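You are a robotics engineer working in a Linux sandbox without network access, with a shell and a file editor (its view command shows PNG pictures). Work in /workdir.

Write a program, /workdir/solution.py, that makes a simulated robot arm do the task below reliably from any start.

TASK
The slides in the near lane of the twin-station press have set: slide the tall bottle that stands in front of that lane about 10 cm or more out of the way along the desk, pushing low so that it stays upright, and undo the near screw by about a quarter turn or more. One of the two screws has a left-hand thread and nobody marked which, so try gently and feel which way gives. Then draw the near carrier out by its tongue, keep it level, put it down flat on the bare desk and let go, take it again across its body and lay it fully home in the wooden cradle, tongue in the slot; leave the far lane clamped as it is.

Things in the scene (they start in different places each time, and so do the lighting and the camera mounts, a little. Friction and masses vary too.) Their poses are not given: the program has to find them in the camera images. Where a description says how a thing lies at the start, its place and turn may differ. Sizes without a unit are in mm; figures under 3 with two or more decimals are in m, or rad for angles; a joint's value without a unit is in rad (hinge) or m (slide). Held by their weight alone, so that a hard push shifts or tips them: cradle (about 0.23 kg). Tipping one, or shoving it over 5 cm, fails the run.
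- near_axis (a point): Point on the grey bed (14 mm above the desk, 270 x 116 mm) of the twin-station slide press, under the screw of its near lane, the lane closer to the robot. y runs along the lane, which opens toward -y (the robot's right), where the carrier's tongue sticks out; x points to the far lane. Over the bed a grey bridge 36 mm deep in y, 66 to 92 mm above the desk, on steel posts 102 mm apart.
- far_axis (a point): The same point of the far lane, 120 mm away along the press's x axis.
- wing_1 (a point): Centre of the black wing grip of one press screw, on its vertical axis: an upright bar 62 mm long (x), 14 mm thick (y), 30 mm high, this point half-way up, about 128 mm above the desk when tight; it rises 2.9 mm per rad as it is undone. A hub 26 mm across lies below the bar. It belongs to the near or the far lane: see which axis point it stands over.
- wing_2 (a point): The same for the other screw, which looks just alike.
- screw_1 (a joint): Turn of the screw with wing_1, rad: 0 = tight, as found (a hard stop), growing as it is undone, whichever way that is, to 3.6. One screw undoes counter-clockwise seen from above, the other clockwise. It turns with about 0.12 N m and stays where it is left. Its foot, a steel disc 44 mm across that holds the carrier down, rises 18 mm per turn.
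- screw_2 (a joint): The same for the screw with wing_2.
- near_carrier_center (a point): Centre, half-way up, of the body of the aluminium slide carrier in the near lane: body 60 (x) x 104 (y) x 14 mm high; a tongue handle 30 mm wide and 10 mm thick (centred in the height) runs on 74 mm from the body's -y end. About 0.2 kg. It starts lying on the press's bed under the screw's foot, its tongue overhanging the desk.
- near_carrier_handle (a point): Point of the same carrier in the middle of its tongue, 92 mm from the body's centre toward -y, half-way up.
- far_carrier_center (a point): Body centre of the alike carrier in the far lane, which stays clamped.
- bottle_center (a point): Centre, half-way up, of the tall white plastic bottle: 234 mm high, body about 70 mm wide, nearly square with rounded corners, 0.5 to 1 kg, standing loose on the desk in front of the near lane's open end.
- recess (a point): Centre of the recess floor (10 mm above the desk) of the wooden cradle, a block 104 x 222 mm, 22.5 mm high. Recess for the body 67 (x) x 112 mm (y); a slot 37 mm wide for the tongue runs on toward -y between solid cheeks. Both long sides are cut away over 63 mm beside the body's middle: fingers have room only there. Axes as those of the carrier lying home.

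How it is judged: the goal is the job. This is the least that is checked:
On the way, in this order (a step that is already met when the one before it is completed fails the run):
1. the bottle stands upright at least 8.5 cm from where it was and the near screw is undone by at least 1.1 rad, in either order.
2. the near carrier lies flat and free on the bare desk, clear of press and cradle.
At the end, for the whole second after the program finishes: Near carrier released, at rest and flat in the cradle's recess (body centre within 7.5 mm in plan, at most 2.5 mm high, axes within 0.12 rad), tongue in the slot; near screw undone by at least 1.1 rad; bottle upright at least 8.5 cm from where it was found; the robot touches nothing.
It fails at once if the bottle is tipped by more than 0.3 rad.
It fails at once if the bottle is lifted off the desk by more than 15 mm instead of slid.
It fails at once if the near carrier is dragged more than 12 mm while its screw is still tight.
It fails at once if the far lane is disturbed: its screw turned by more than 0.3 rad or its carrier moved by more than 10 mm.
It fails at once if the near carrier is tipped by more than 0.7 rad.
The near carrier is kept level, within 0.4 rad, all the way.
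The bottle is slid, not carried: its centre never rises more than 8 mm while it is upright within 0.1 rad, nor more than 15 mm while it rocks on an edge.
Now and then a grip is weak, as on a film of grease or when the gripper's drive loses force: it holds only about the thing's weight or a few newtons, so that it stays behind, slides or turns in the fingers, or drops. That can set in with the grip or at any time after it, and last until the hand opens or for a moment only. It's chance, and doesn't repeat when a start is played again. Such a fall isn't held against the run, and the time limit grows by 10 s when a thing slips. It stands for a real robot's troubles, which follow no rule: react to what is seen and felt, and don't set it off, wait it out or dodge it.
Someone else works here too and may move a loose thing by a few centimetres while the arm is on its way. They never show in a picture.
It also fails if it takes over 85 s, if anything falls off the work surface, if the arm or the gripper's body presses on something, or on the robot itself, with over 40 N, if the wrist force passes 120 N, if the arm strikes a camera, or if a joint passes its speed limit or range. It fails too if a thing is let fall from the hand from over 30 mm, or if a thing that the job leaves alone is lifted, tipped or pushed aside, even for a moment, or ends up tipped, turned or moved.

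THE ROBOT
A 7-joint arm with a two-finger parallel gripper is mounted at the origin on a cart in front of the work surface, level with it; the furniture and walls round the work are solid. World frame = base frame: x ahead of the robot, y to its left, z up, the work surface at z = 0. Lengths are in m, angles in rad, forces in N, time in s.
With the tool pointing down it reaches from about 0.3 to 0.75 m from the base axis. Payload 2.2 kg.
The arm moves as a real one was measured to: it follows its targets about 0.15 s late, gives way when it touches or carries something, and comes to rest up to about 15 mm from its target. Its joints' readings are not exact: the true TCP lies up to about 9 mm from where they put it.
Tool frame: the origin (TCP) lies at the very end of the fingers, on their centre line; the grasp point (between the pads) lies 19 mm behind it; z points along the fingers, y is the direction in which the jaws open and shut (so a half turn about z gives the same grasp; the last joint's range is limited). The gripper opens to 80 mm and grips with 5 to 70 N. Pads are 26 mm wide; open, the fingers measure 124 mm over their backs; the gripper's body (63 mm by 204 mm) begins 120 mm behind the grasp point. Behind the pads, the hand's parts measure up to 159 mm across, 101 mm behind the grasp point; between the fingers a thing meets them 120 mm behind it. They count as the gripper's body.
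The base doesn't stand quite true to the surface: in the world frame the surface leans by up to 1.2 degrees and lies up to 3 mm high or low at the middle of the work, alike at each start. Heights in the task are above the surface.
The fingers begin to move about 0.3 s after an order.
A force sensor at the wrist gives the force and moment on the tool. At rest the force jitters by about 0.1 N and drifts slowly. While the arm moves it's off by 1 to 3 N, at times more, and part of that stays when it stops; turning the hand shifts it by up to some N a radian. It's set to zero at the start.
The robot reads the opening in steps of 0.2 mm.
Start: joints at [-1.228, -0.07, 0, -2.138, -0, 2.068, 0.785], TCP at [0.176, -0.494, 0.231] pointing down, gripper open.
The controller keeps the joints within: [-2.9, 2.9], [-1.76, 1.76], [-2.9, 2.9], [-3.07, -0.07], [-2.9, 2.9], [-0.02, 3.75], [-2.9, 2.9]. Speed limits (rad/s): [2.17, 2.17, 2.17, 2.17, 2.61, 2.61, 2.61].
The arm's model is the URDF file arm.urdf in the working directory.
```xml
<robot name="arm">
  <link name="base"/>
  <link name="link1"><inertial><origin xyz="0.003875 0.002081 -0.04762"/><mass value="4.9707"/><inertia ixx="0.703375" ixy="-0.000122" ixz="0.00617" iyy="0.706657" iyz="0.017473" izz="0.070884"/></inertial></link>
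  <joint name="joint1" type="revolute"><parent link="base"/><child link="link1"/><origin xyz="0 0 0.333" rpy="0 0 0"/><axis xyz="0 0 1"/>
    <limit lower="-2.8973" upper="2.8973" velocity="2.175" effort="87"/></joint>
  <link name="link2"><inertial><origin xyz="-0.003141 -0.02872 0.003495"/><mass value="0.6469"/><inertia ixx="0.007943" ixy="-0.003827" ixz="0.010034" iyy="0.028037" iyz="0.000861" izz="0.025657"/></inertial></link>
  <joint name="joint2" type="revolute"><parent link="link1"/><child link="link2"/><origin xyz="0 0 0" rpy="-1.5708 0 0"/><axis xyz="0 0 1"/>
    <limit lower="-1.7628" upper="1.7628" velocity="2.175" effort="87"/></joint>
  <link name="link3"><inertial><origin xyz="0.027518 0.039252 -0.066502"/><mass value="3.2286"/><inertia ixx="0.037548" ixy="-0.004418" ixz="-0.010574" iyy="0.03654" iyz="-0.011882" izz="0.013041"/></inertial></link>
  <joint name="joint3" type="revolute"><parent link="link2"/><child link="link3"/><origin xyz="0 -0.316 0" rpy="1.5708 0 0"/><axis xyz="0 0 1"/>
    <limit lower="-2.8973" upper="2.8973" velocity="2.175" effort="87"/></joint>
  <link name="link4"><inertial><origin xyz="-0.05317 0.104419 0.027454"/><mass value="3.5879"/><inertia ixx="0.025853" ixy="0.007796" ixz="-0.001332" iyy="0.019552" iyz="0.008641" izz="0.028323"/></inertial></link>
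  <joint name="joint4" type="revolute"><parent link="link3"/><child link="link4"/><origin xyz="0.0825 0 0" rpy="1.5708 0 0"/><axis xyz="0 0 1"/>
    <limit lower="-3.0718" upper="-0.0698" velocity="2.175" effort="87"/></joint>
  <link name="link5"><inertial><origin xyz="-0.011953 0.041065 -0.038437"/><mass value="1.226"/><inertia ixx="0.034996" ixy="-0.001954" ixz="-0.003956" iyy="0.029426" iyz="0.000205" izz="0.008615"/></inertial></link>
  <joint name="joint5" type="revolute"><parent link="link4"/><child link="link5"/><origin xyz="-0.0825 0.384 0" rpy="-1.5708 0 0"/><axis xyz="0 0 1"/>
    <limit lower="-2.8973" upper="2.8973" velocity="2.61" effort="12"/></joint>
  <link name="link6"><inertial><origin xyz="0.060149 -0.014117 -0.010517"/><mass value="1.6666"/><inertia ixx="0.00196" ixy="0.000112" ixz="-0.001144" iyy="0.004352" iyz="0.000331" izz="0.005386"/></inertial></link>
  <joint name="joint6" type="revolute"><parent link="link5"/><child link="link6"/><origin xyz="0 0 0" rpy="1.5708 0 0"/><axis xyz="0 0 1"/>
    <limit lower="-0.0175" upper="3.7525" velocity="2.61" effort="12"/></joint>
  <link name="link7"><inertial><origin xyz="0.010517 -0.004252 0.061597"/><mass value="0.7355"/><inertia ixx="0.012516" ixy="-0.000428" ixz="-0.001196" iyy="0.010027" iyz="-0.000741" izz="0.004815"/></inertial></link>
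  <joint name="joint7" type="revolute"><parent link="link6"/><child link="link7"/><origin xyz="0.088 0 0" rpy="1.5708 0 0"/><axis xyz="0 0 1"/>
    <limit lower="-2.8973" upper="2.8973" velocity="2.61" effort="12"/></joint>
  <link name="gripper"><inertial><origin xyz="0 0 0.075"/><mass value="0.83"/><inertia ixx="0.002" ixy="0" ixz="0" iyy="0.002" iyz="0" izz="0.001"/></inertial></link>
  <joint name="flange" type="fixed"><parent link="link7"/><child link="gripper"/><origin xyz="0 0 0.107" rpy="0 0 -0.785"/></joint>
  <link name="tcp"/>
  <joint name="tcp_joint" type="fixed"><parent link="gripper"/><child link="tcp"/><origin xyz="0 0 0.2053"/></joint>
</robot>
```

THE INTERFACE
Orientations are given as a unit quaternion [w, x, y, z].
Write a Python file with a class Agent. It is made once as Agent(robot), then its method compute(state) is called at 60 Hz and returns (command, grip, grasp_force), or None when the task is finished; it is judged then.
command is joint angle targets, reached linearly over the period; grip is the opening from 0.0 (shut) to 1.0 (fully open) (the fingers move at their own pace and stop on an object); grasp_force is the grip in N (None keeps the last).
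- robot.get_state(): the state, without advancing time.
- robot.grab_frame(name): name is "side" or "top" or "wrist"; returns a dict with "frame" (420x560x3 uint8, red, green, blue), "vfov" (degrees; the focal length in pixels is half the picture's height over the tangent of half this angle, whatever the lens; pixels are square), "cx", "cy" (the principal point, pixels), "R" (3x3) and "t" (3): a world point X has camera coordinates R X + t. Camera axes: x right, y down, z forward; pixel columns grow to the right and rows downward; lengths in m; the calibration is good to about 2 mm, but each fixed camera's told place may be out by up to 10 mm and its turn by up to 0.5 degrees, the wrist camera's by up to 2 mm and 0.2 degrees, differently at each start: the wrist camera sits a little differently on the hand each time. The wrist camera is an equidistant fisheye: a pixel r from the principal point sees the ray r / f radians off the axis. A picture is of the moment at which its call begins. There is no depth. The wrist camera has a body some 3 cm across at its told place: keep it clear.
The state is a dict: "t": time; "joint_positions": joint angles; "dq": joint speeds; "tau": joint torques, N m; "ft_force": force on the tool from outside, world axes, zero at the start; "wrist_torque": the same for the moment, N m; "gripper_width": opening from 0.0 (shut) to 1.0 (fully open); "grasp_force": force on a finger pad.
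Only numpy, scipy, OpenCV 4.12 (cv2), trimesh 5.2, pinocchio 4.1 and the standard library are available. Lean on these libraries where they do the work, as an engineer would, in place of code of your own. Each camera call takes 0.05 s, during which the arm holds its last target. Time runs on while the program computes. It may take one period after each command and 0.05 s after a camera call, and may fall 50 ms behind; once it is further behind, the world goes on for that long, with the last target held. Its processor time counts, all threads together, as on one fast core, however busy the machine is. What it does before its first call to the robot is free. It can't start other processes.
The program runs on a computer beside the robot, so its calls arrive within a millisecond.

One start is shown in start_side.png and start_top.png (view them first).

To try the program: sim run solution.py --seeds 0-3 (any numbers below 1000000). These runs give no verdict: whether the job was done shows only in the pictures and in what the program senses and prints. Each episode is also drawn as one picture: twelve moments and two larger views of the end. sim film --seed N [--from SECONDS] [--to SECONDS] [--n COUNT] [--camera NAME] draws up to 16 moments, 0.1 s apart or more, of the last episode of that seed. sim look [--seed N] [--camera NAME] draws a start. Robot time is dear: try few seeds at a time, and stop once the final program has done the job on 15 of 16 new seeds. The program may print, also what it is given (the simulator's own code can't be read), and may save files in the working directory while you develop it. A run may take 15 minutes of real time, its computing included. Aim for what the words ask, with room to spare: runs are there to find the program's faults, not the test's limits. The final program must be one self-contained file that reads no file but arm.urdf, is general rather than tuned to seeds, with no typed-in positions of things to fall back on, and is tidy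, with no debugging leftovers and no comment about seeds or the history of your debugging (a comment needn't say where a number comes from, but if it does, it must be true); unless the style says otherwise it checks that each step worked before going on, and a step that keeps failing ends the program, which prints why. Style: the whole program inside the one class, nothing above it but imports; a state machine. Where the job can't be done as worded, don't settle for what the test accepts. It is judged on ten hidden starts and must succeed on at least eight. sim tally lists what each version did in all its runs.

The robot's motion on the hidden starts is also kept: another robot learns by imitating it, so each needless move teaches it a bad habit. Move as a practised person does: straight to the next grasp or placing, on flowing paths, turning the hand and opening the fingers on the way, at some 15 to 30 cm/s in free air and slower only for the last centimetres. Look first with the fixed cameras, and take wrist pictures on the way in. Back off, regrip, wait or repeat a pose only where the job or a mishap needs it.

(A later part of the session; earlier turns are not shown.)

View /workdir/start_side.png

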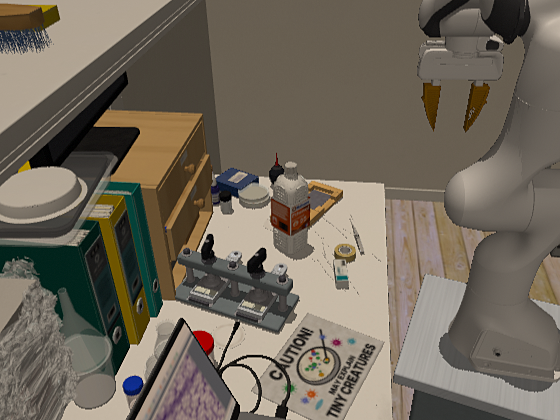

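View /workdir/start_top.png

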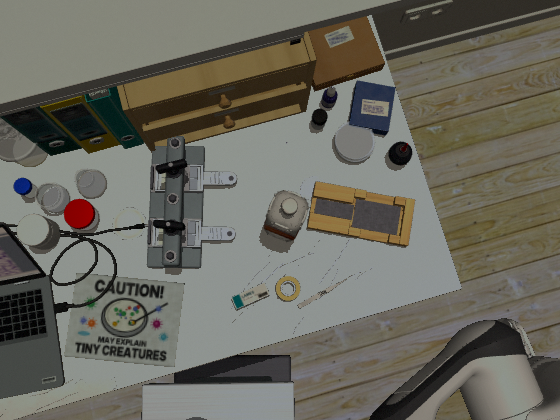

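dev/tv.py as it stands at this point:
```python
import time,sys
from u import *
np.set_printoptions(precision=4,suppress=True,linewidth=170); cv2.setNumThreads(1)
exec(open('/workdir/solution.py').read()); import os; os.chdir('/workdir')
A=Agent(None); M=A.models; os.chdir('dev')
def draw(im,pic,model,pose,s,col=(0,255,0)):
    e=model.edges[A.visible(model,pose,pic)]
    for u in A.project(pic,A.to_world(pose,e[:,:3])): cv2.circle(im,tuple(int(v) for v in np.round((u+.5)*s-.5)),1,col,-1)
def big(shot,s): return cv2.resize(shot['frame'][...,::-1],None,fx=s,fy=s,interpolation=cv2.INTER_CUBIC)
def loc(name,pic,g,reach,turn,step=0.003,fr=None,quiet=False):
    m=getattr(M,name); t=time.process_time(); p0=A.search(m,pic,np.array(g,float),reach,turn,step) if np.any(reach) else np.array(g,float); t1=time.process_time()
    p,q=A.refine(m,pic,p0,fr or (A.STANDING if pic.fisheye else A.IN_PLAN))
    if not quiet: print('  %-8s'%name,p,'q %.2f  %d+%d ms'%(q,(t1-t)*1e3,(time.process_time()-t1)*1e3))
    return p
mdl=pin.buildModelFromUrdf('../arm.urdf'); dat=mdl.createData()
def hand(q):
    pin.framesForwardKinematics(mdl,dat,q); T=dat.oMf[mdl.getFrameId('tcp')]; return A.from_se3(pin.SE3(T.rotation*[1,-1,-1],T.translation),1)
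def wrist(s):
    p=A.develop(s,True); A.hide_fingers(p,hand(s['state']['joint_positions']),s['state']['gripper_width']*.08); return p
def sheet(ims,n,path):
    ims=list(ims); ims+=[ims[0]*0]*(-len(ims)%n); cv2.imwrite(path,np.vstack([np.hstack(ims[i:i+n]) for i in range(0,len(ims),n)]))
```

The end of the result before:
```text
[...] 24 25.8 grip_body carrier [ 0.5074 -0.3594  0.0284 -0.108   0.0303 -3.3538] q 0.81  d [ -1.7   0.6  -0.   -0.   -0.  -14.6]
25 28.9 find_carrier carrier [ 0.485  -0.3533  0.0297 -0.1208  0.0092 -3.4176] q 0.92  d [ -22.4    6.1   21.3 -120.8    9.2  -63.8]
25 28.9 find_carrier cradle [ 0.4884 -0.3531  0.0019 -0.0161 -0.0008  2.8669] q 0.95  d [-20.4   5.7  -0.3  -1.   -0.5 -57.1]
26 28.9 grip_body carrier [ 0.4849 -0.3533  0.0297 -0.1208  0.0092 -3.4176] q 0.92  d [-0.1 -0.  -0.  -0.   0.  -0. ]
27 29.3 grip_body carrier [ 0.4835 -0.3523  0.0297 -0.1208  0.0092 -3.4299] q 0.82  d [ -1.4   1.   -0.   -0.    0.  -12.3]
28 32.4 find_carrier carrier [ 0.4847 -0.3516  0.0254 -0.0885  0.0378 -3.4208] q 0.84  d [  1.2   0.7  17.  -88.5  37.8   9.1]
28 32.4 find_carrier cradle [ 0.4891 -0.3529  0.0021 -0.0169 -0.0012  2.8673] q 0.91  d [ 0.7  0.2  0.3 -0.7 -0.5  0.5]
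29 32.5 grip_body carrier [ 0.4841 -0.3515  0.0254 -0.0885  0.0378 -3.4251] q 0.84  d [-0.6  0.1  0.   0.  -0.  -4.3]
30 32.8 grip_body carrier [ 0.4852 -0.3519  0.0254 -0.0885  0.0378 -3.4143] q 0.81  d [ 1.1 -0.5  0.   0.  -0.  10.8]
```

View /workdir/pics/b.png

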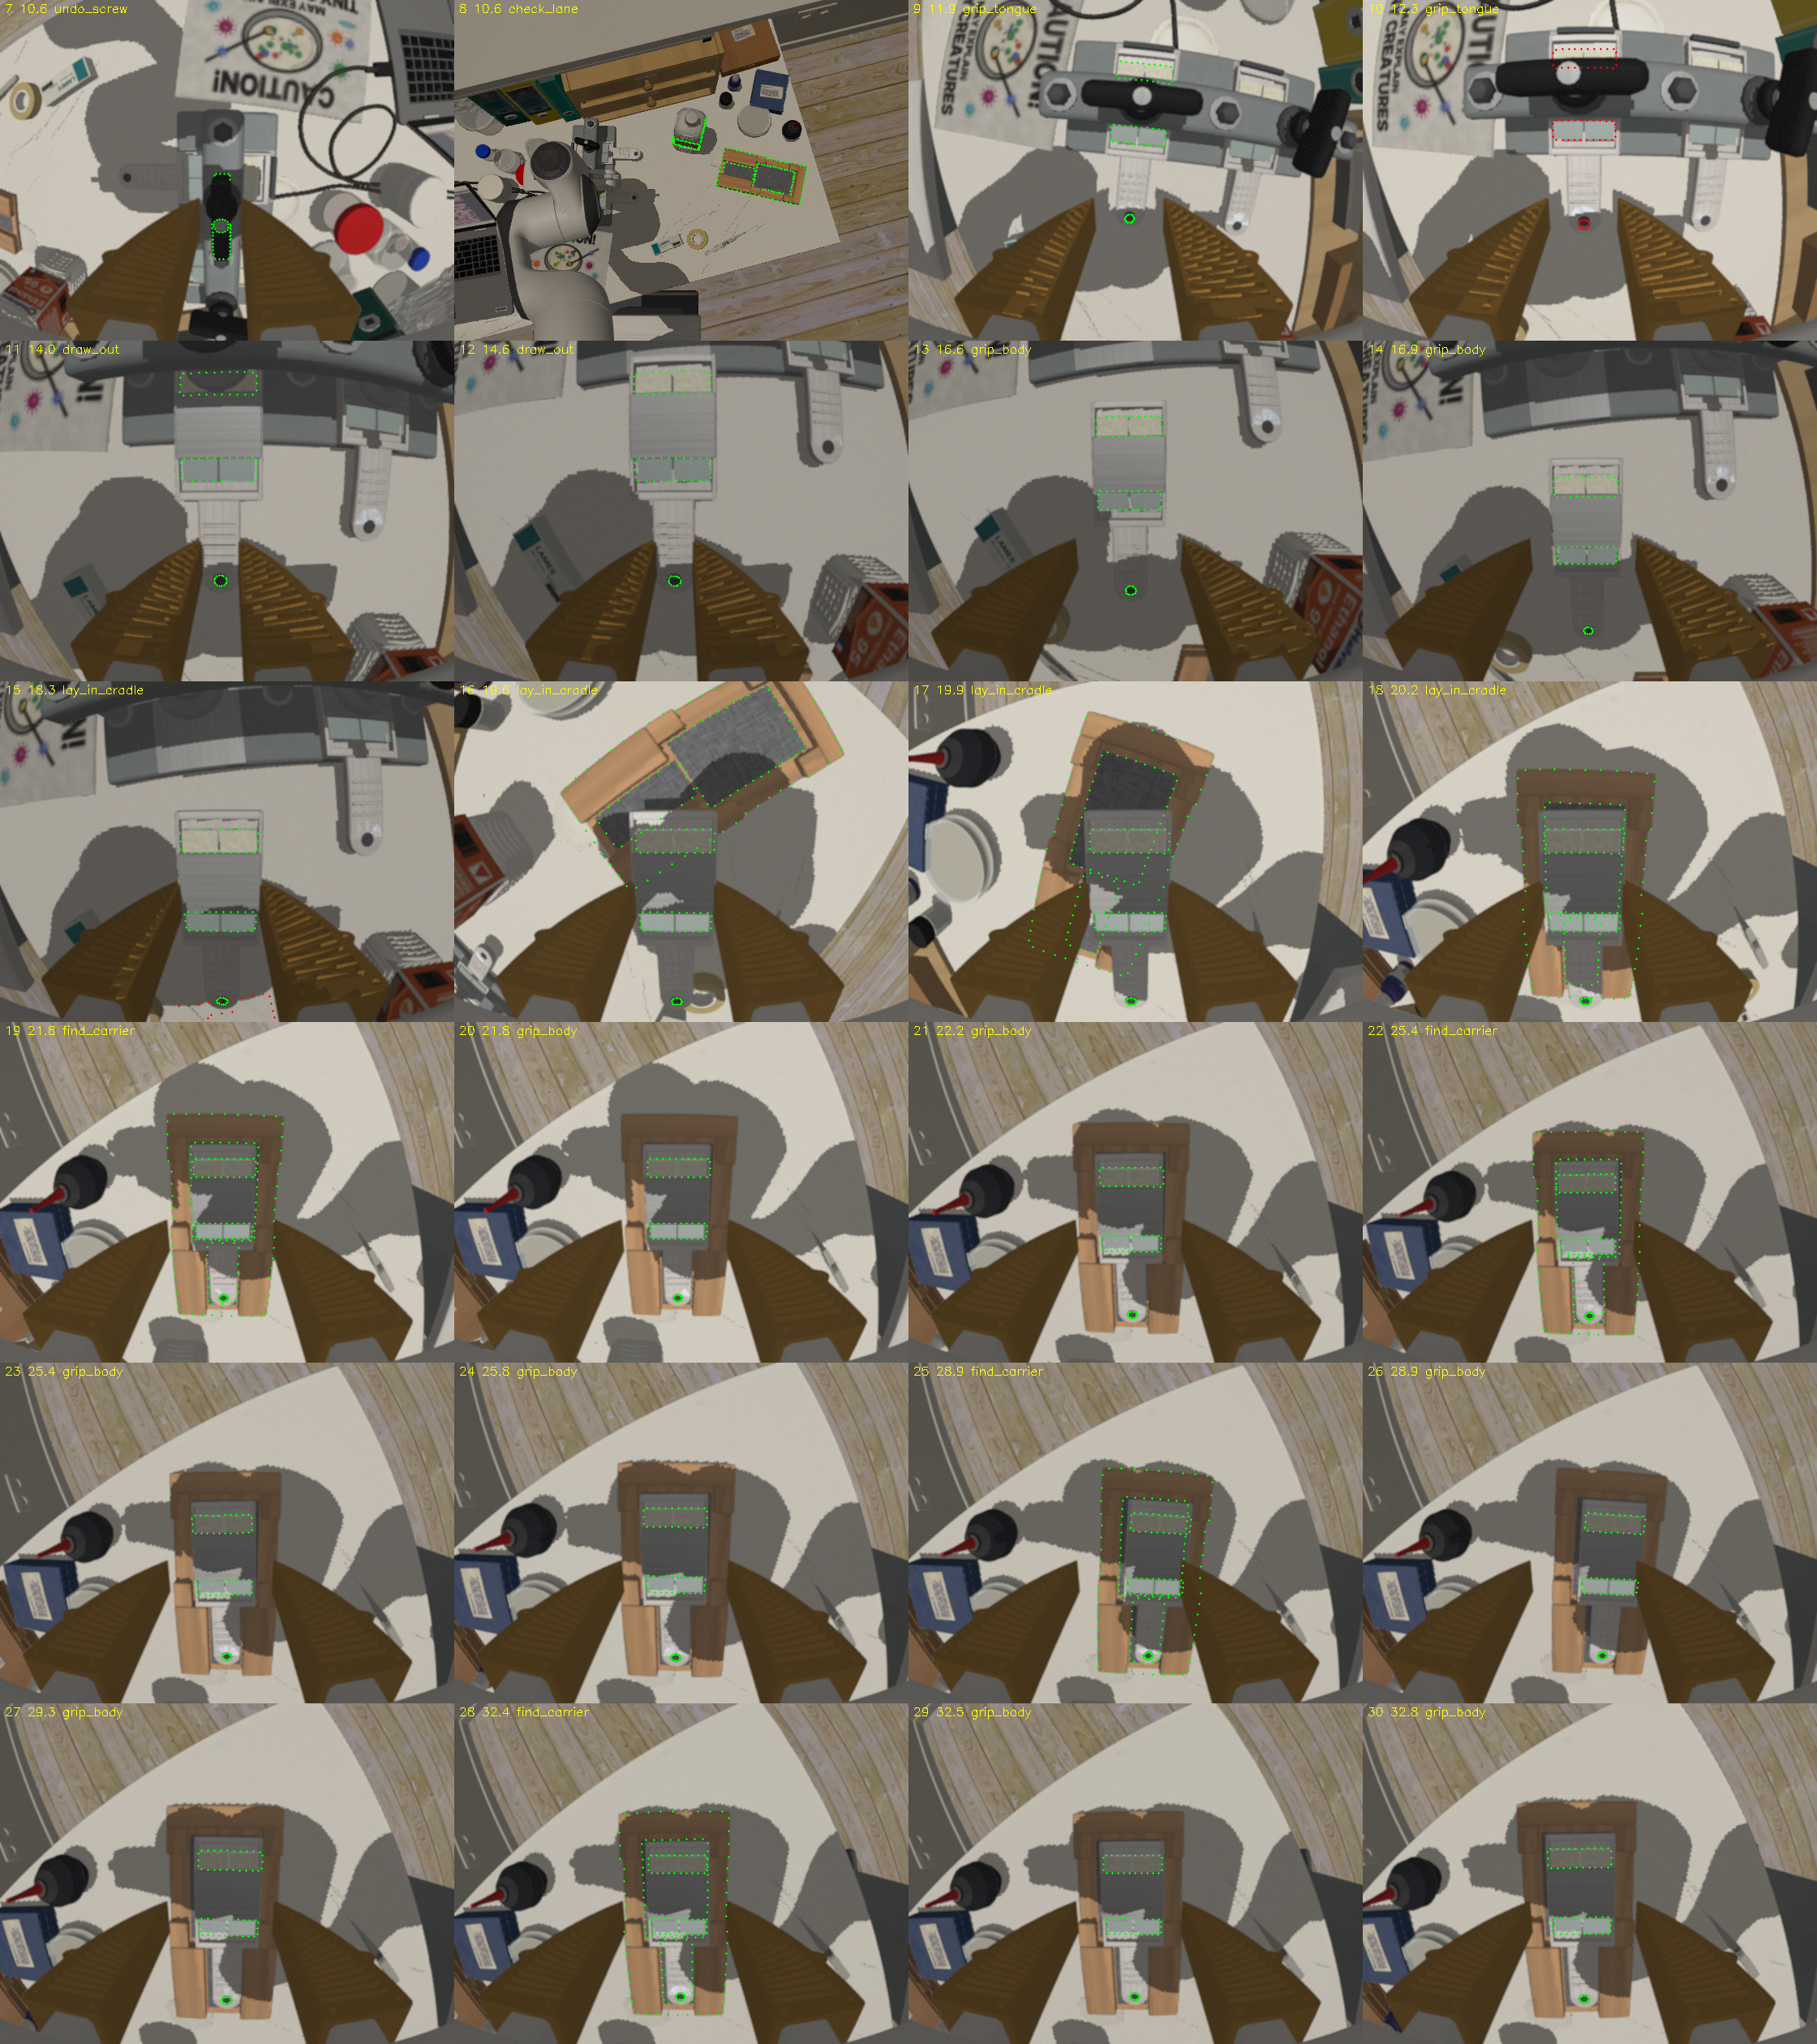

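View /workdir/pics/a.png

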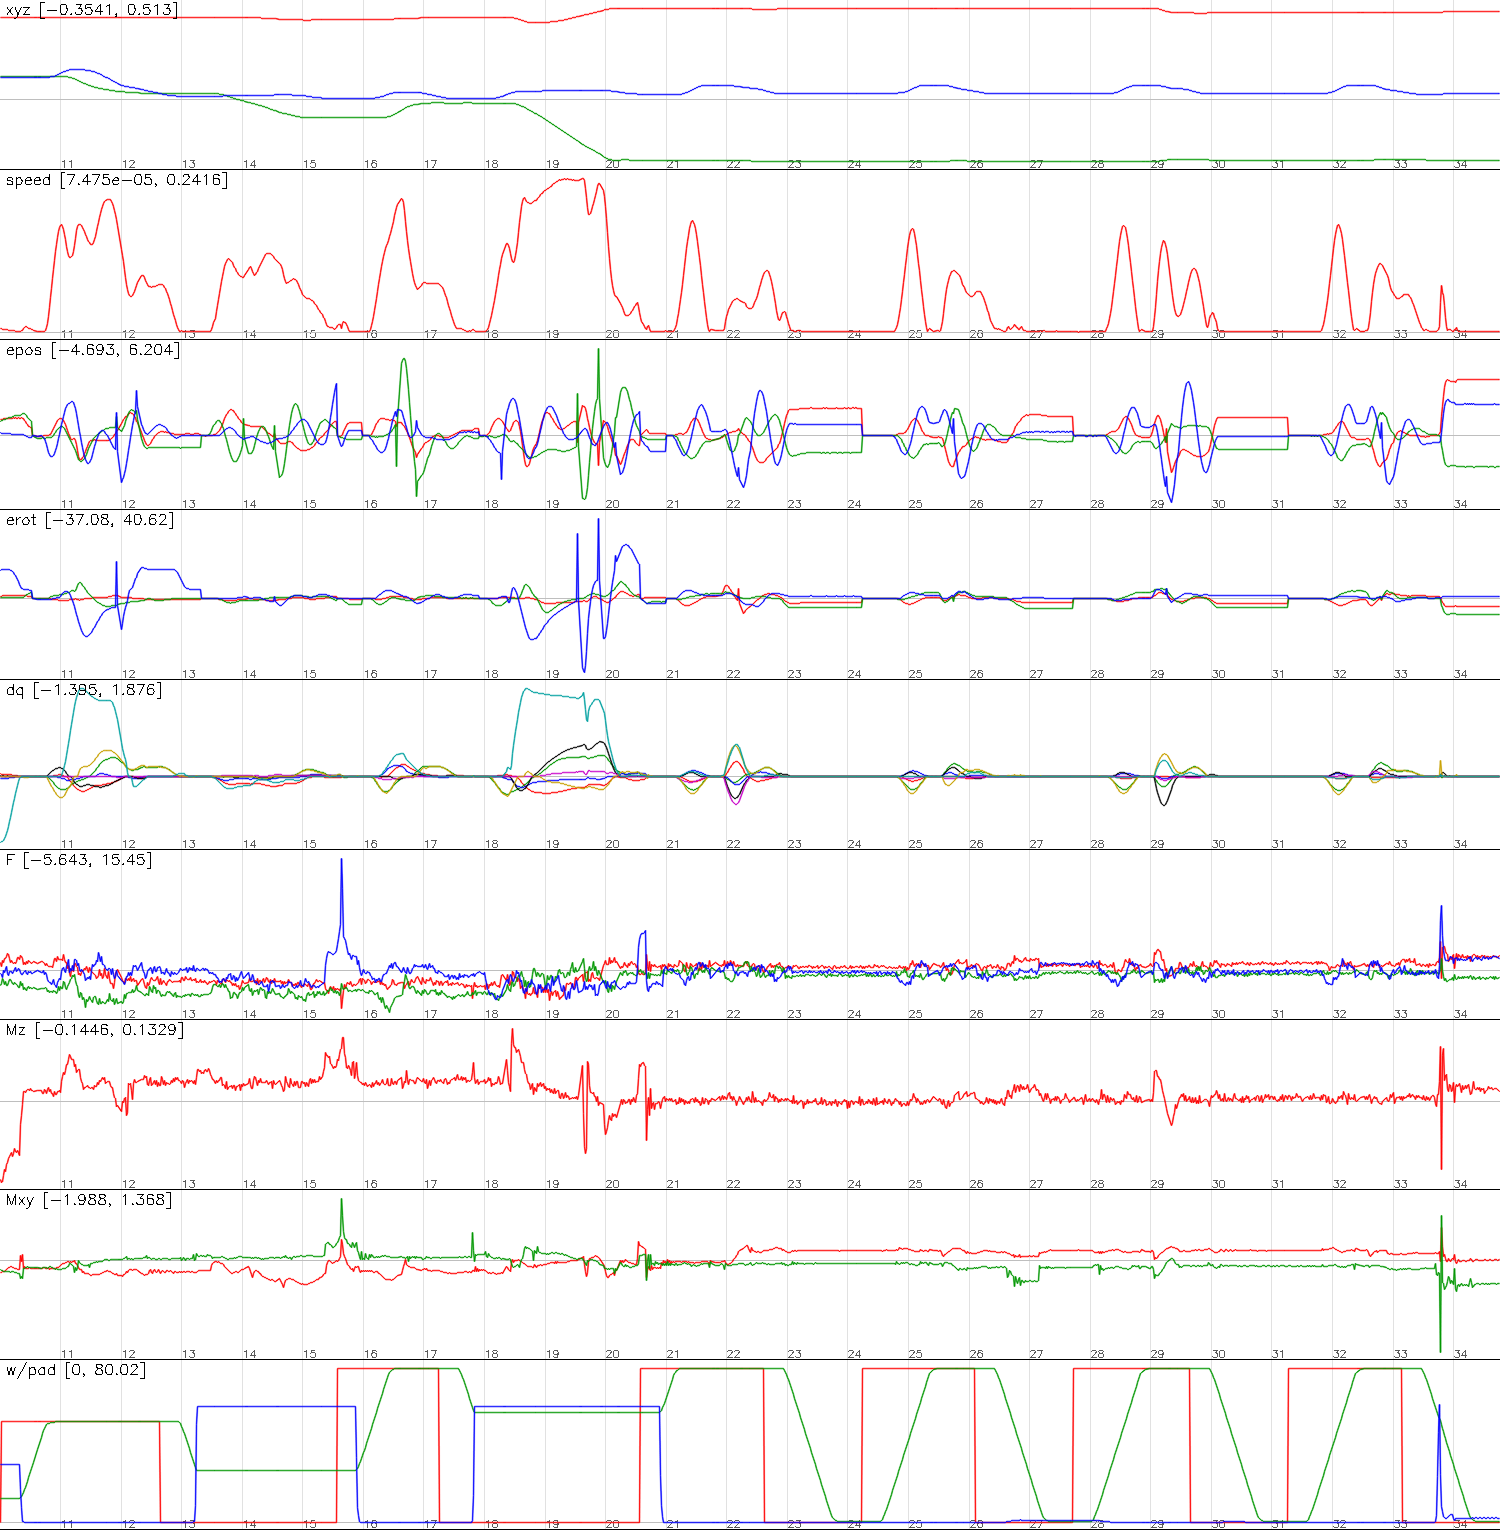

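```bash
cd /workdir/dev; cp ../data/run0.pkl ../data/cal0.pkl; cat >> tv.py <<'E'
def local(s,pose,z,xr,yr,k=8):
    p=A.develop(s,True); x,y=np.meshgrid(np.arange(*xr,1/k),np.arange(yr[1],yr[0],-1/k)); uv=A.project(p,A.to_world(np.array(pose,float),np.stack([x,y,x*0+z],-1)/1000)).astype(np.float32)
    im=cv2.remap(s['frame'],uv,None,cv2.INTER_CUBIC)[...,::-1].copy(); im=cv2.convertScaleAbs(im,alpha=250/np.percentile(im,99)); im[::10*k,::k]=(0,0,255); im[::k,::10*k]=(0,0,255); return im
def masked(S,f):
    pic=A.develop(S[f[0]],S[f[0]]['fisheye']); pic.log[np.unpackbits(f[6]).reshape(420,560)>0]=np.nan; return pic
E
cat > t4.py <<'E'
from tv import *
L,S,F=pickle.load(open('/workdir/data/cal0.pkl','rb')); o=[]
for f in F:
    k=f[0]
    if f[1]=='carrier' and k in (12,14,15,21):
        g=f[3].copy(); g[3:5]=0; g[2]={12:S[12]['hand'][2]-.004,14:-.001,15:S[15]['hand'][2]-.0025,21:.012}[k]
        p=loc('carrier',masked(S,f),g,.02,.03,fr=A.IN_PLAN); o.append(local(S[k],p,14,(-40,40),(-130,60),6))
sheet(o,4,'../pics/a.png')
for l in L:
    if 15.2<l['t']<15.7 or 20.2<l['t']<20.8: print('%.2f'%l['t'],l['hand'],l['ft_force'].round(1))
E
OMP_NUM_THREADS=1 python t4.py | awk 'NR<5||NR%3==0'
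```

View /workdir/pics/a.png

```text
  carrier  [ 0.4582  0.0274  0.0192  0.     -0.     -0.0659] q 0.63  2+2 ms
  carrier  [ 0.4601 -0.0109 -0.001  -0.      0.     -0.117 ] q 0.66  2+2 ms
  carrier  [ 0.4614 -0.0118  0.0134 -0.     -0.     -0.1164] q 0.67  2+2 ms
  carrier  [ 0.5097 -0.357   0.012  -0.      0.     -3.3403] q 0.62  2+2 ms
15.23 [ 0.4458 -0.1052  0.0089  0.0001 -0.0021  1.4503] [-1.2 -3.4 -2.3]
15.28 [ 0.4461 -0.1046  0.0071  0.0003 -0.002   1.4509] [-1.4 -2.9 -2.1]
15.33 [ 0.4463 -0.1043  0.0058  0.0005 -0.002   1.4511] [-1.7 -2.8 -1.8]
15.38 [ 0.4466 -0.1043  0.0049  0.0006 -0.0021  1.4508] [-2.7 -3.1  1.7]
15.43 [ 0.4469 -0.1045  0.0047  0.0008 -0.0025  1.4503] [-2.5 -2.6  2.5]
15.48 [ 0.4472 -0.1047  0.0048  0.0012 -0.0032  1.4499] [-2.5 -2.6  2.3]
15.53 [ 0.4473 -0.1049  0.0048  0.0014 -0.0038  1.4493] [-2.5 -2.8  2.5]
15.58 [ 0.4473 -0.1049  0.0043  0.0015 -0.004   1.4491] [-2.6 -3.   4.4]
15.63 [ 0.4473 -0.105   0.0037  0.0016 -0.0042  1.4491] [-5.1 -1.8 15.5]
15.68 [ 0.4478 -0.1051  0.0042  0.0015 -0.0054  1.4492] [-1.8 -2.4  4.5]
20.28 [ 0.5102 -0.3426  0.0358  0.0086  0.0057 -1.7575] [ 0.4 -0.6 -2.2]
20.33 [ 0.5109 -0.3424  0.0344  0.0082  0.0043 -1.7569] [ 0.8  0.  -2.3]
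20.38 [ 0.5115 -0.3428  0.0333  0.0074  0.0023 -1.7573] [ 1.1 -0.4 -1.9]
20.43 [ 0.5118 -0.3435  0.0321  0.0067  0.0003 -1.7588] [ 1.2 -0.4 -1.7]
20.48 [ 0.5117 -0.3443  0.0305  0.0067 -0.0009 -1.7609] [ 1.  -0.5 -1.7]
20.53 [ 0.5115 -0.3448  0.0284  0.0072 -0.0015 -1.7631] [ 0.7 -0.5  0.3]
20.58 [ 0.5115 -0.345   0.0266  0.0077 -0.0026 -1.7648] [-0.5  0.1  4.9]
20.63 [ 0.5118 -0.3452  0.026   0.0081 -0.0041 -1.7662] [-0.6 -0.6  5.2]
20.68 [ 0.5119 -0.3453  0.0258  0.0082 -0.0048 -1.7673] [ 0.6 -1.1 -2.5]
20.73 [ 0.5117 -0.3453  0.0255  0.0084 -0.0043 -1.7675] [-0.1 -0.3 -2.3]
20.78 [ 0.5117 -0.3453  0.0255  0.0084 -0.0043 -1.7675] [ 0.6 -0.6 -1.7]
```

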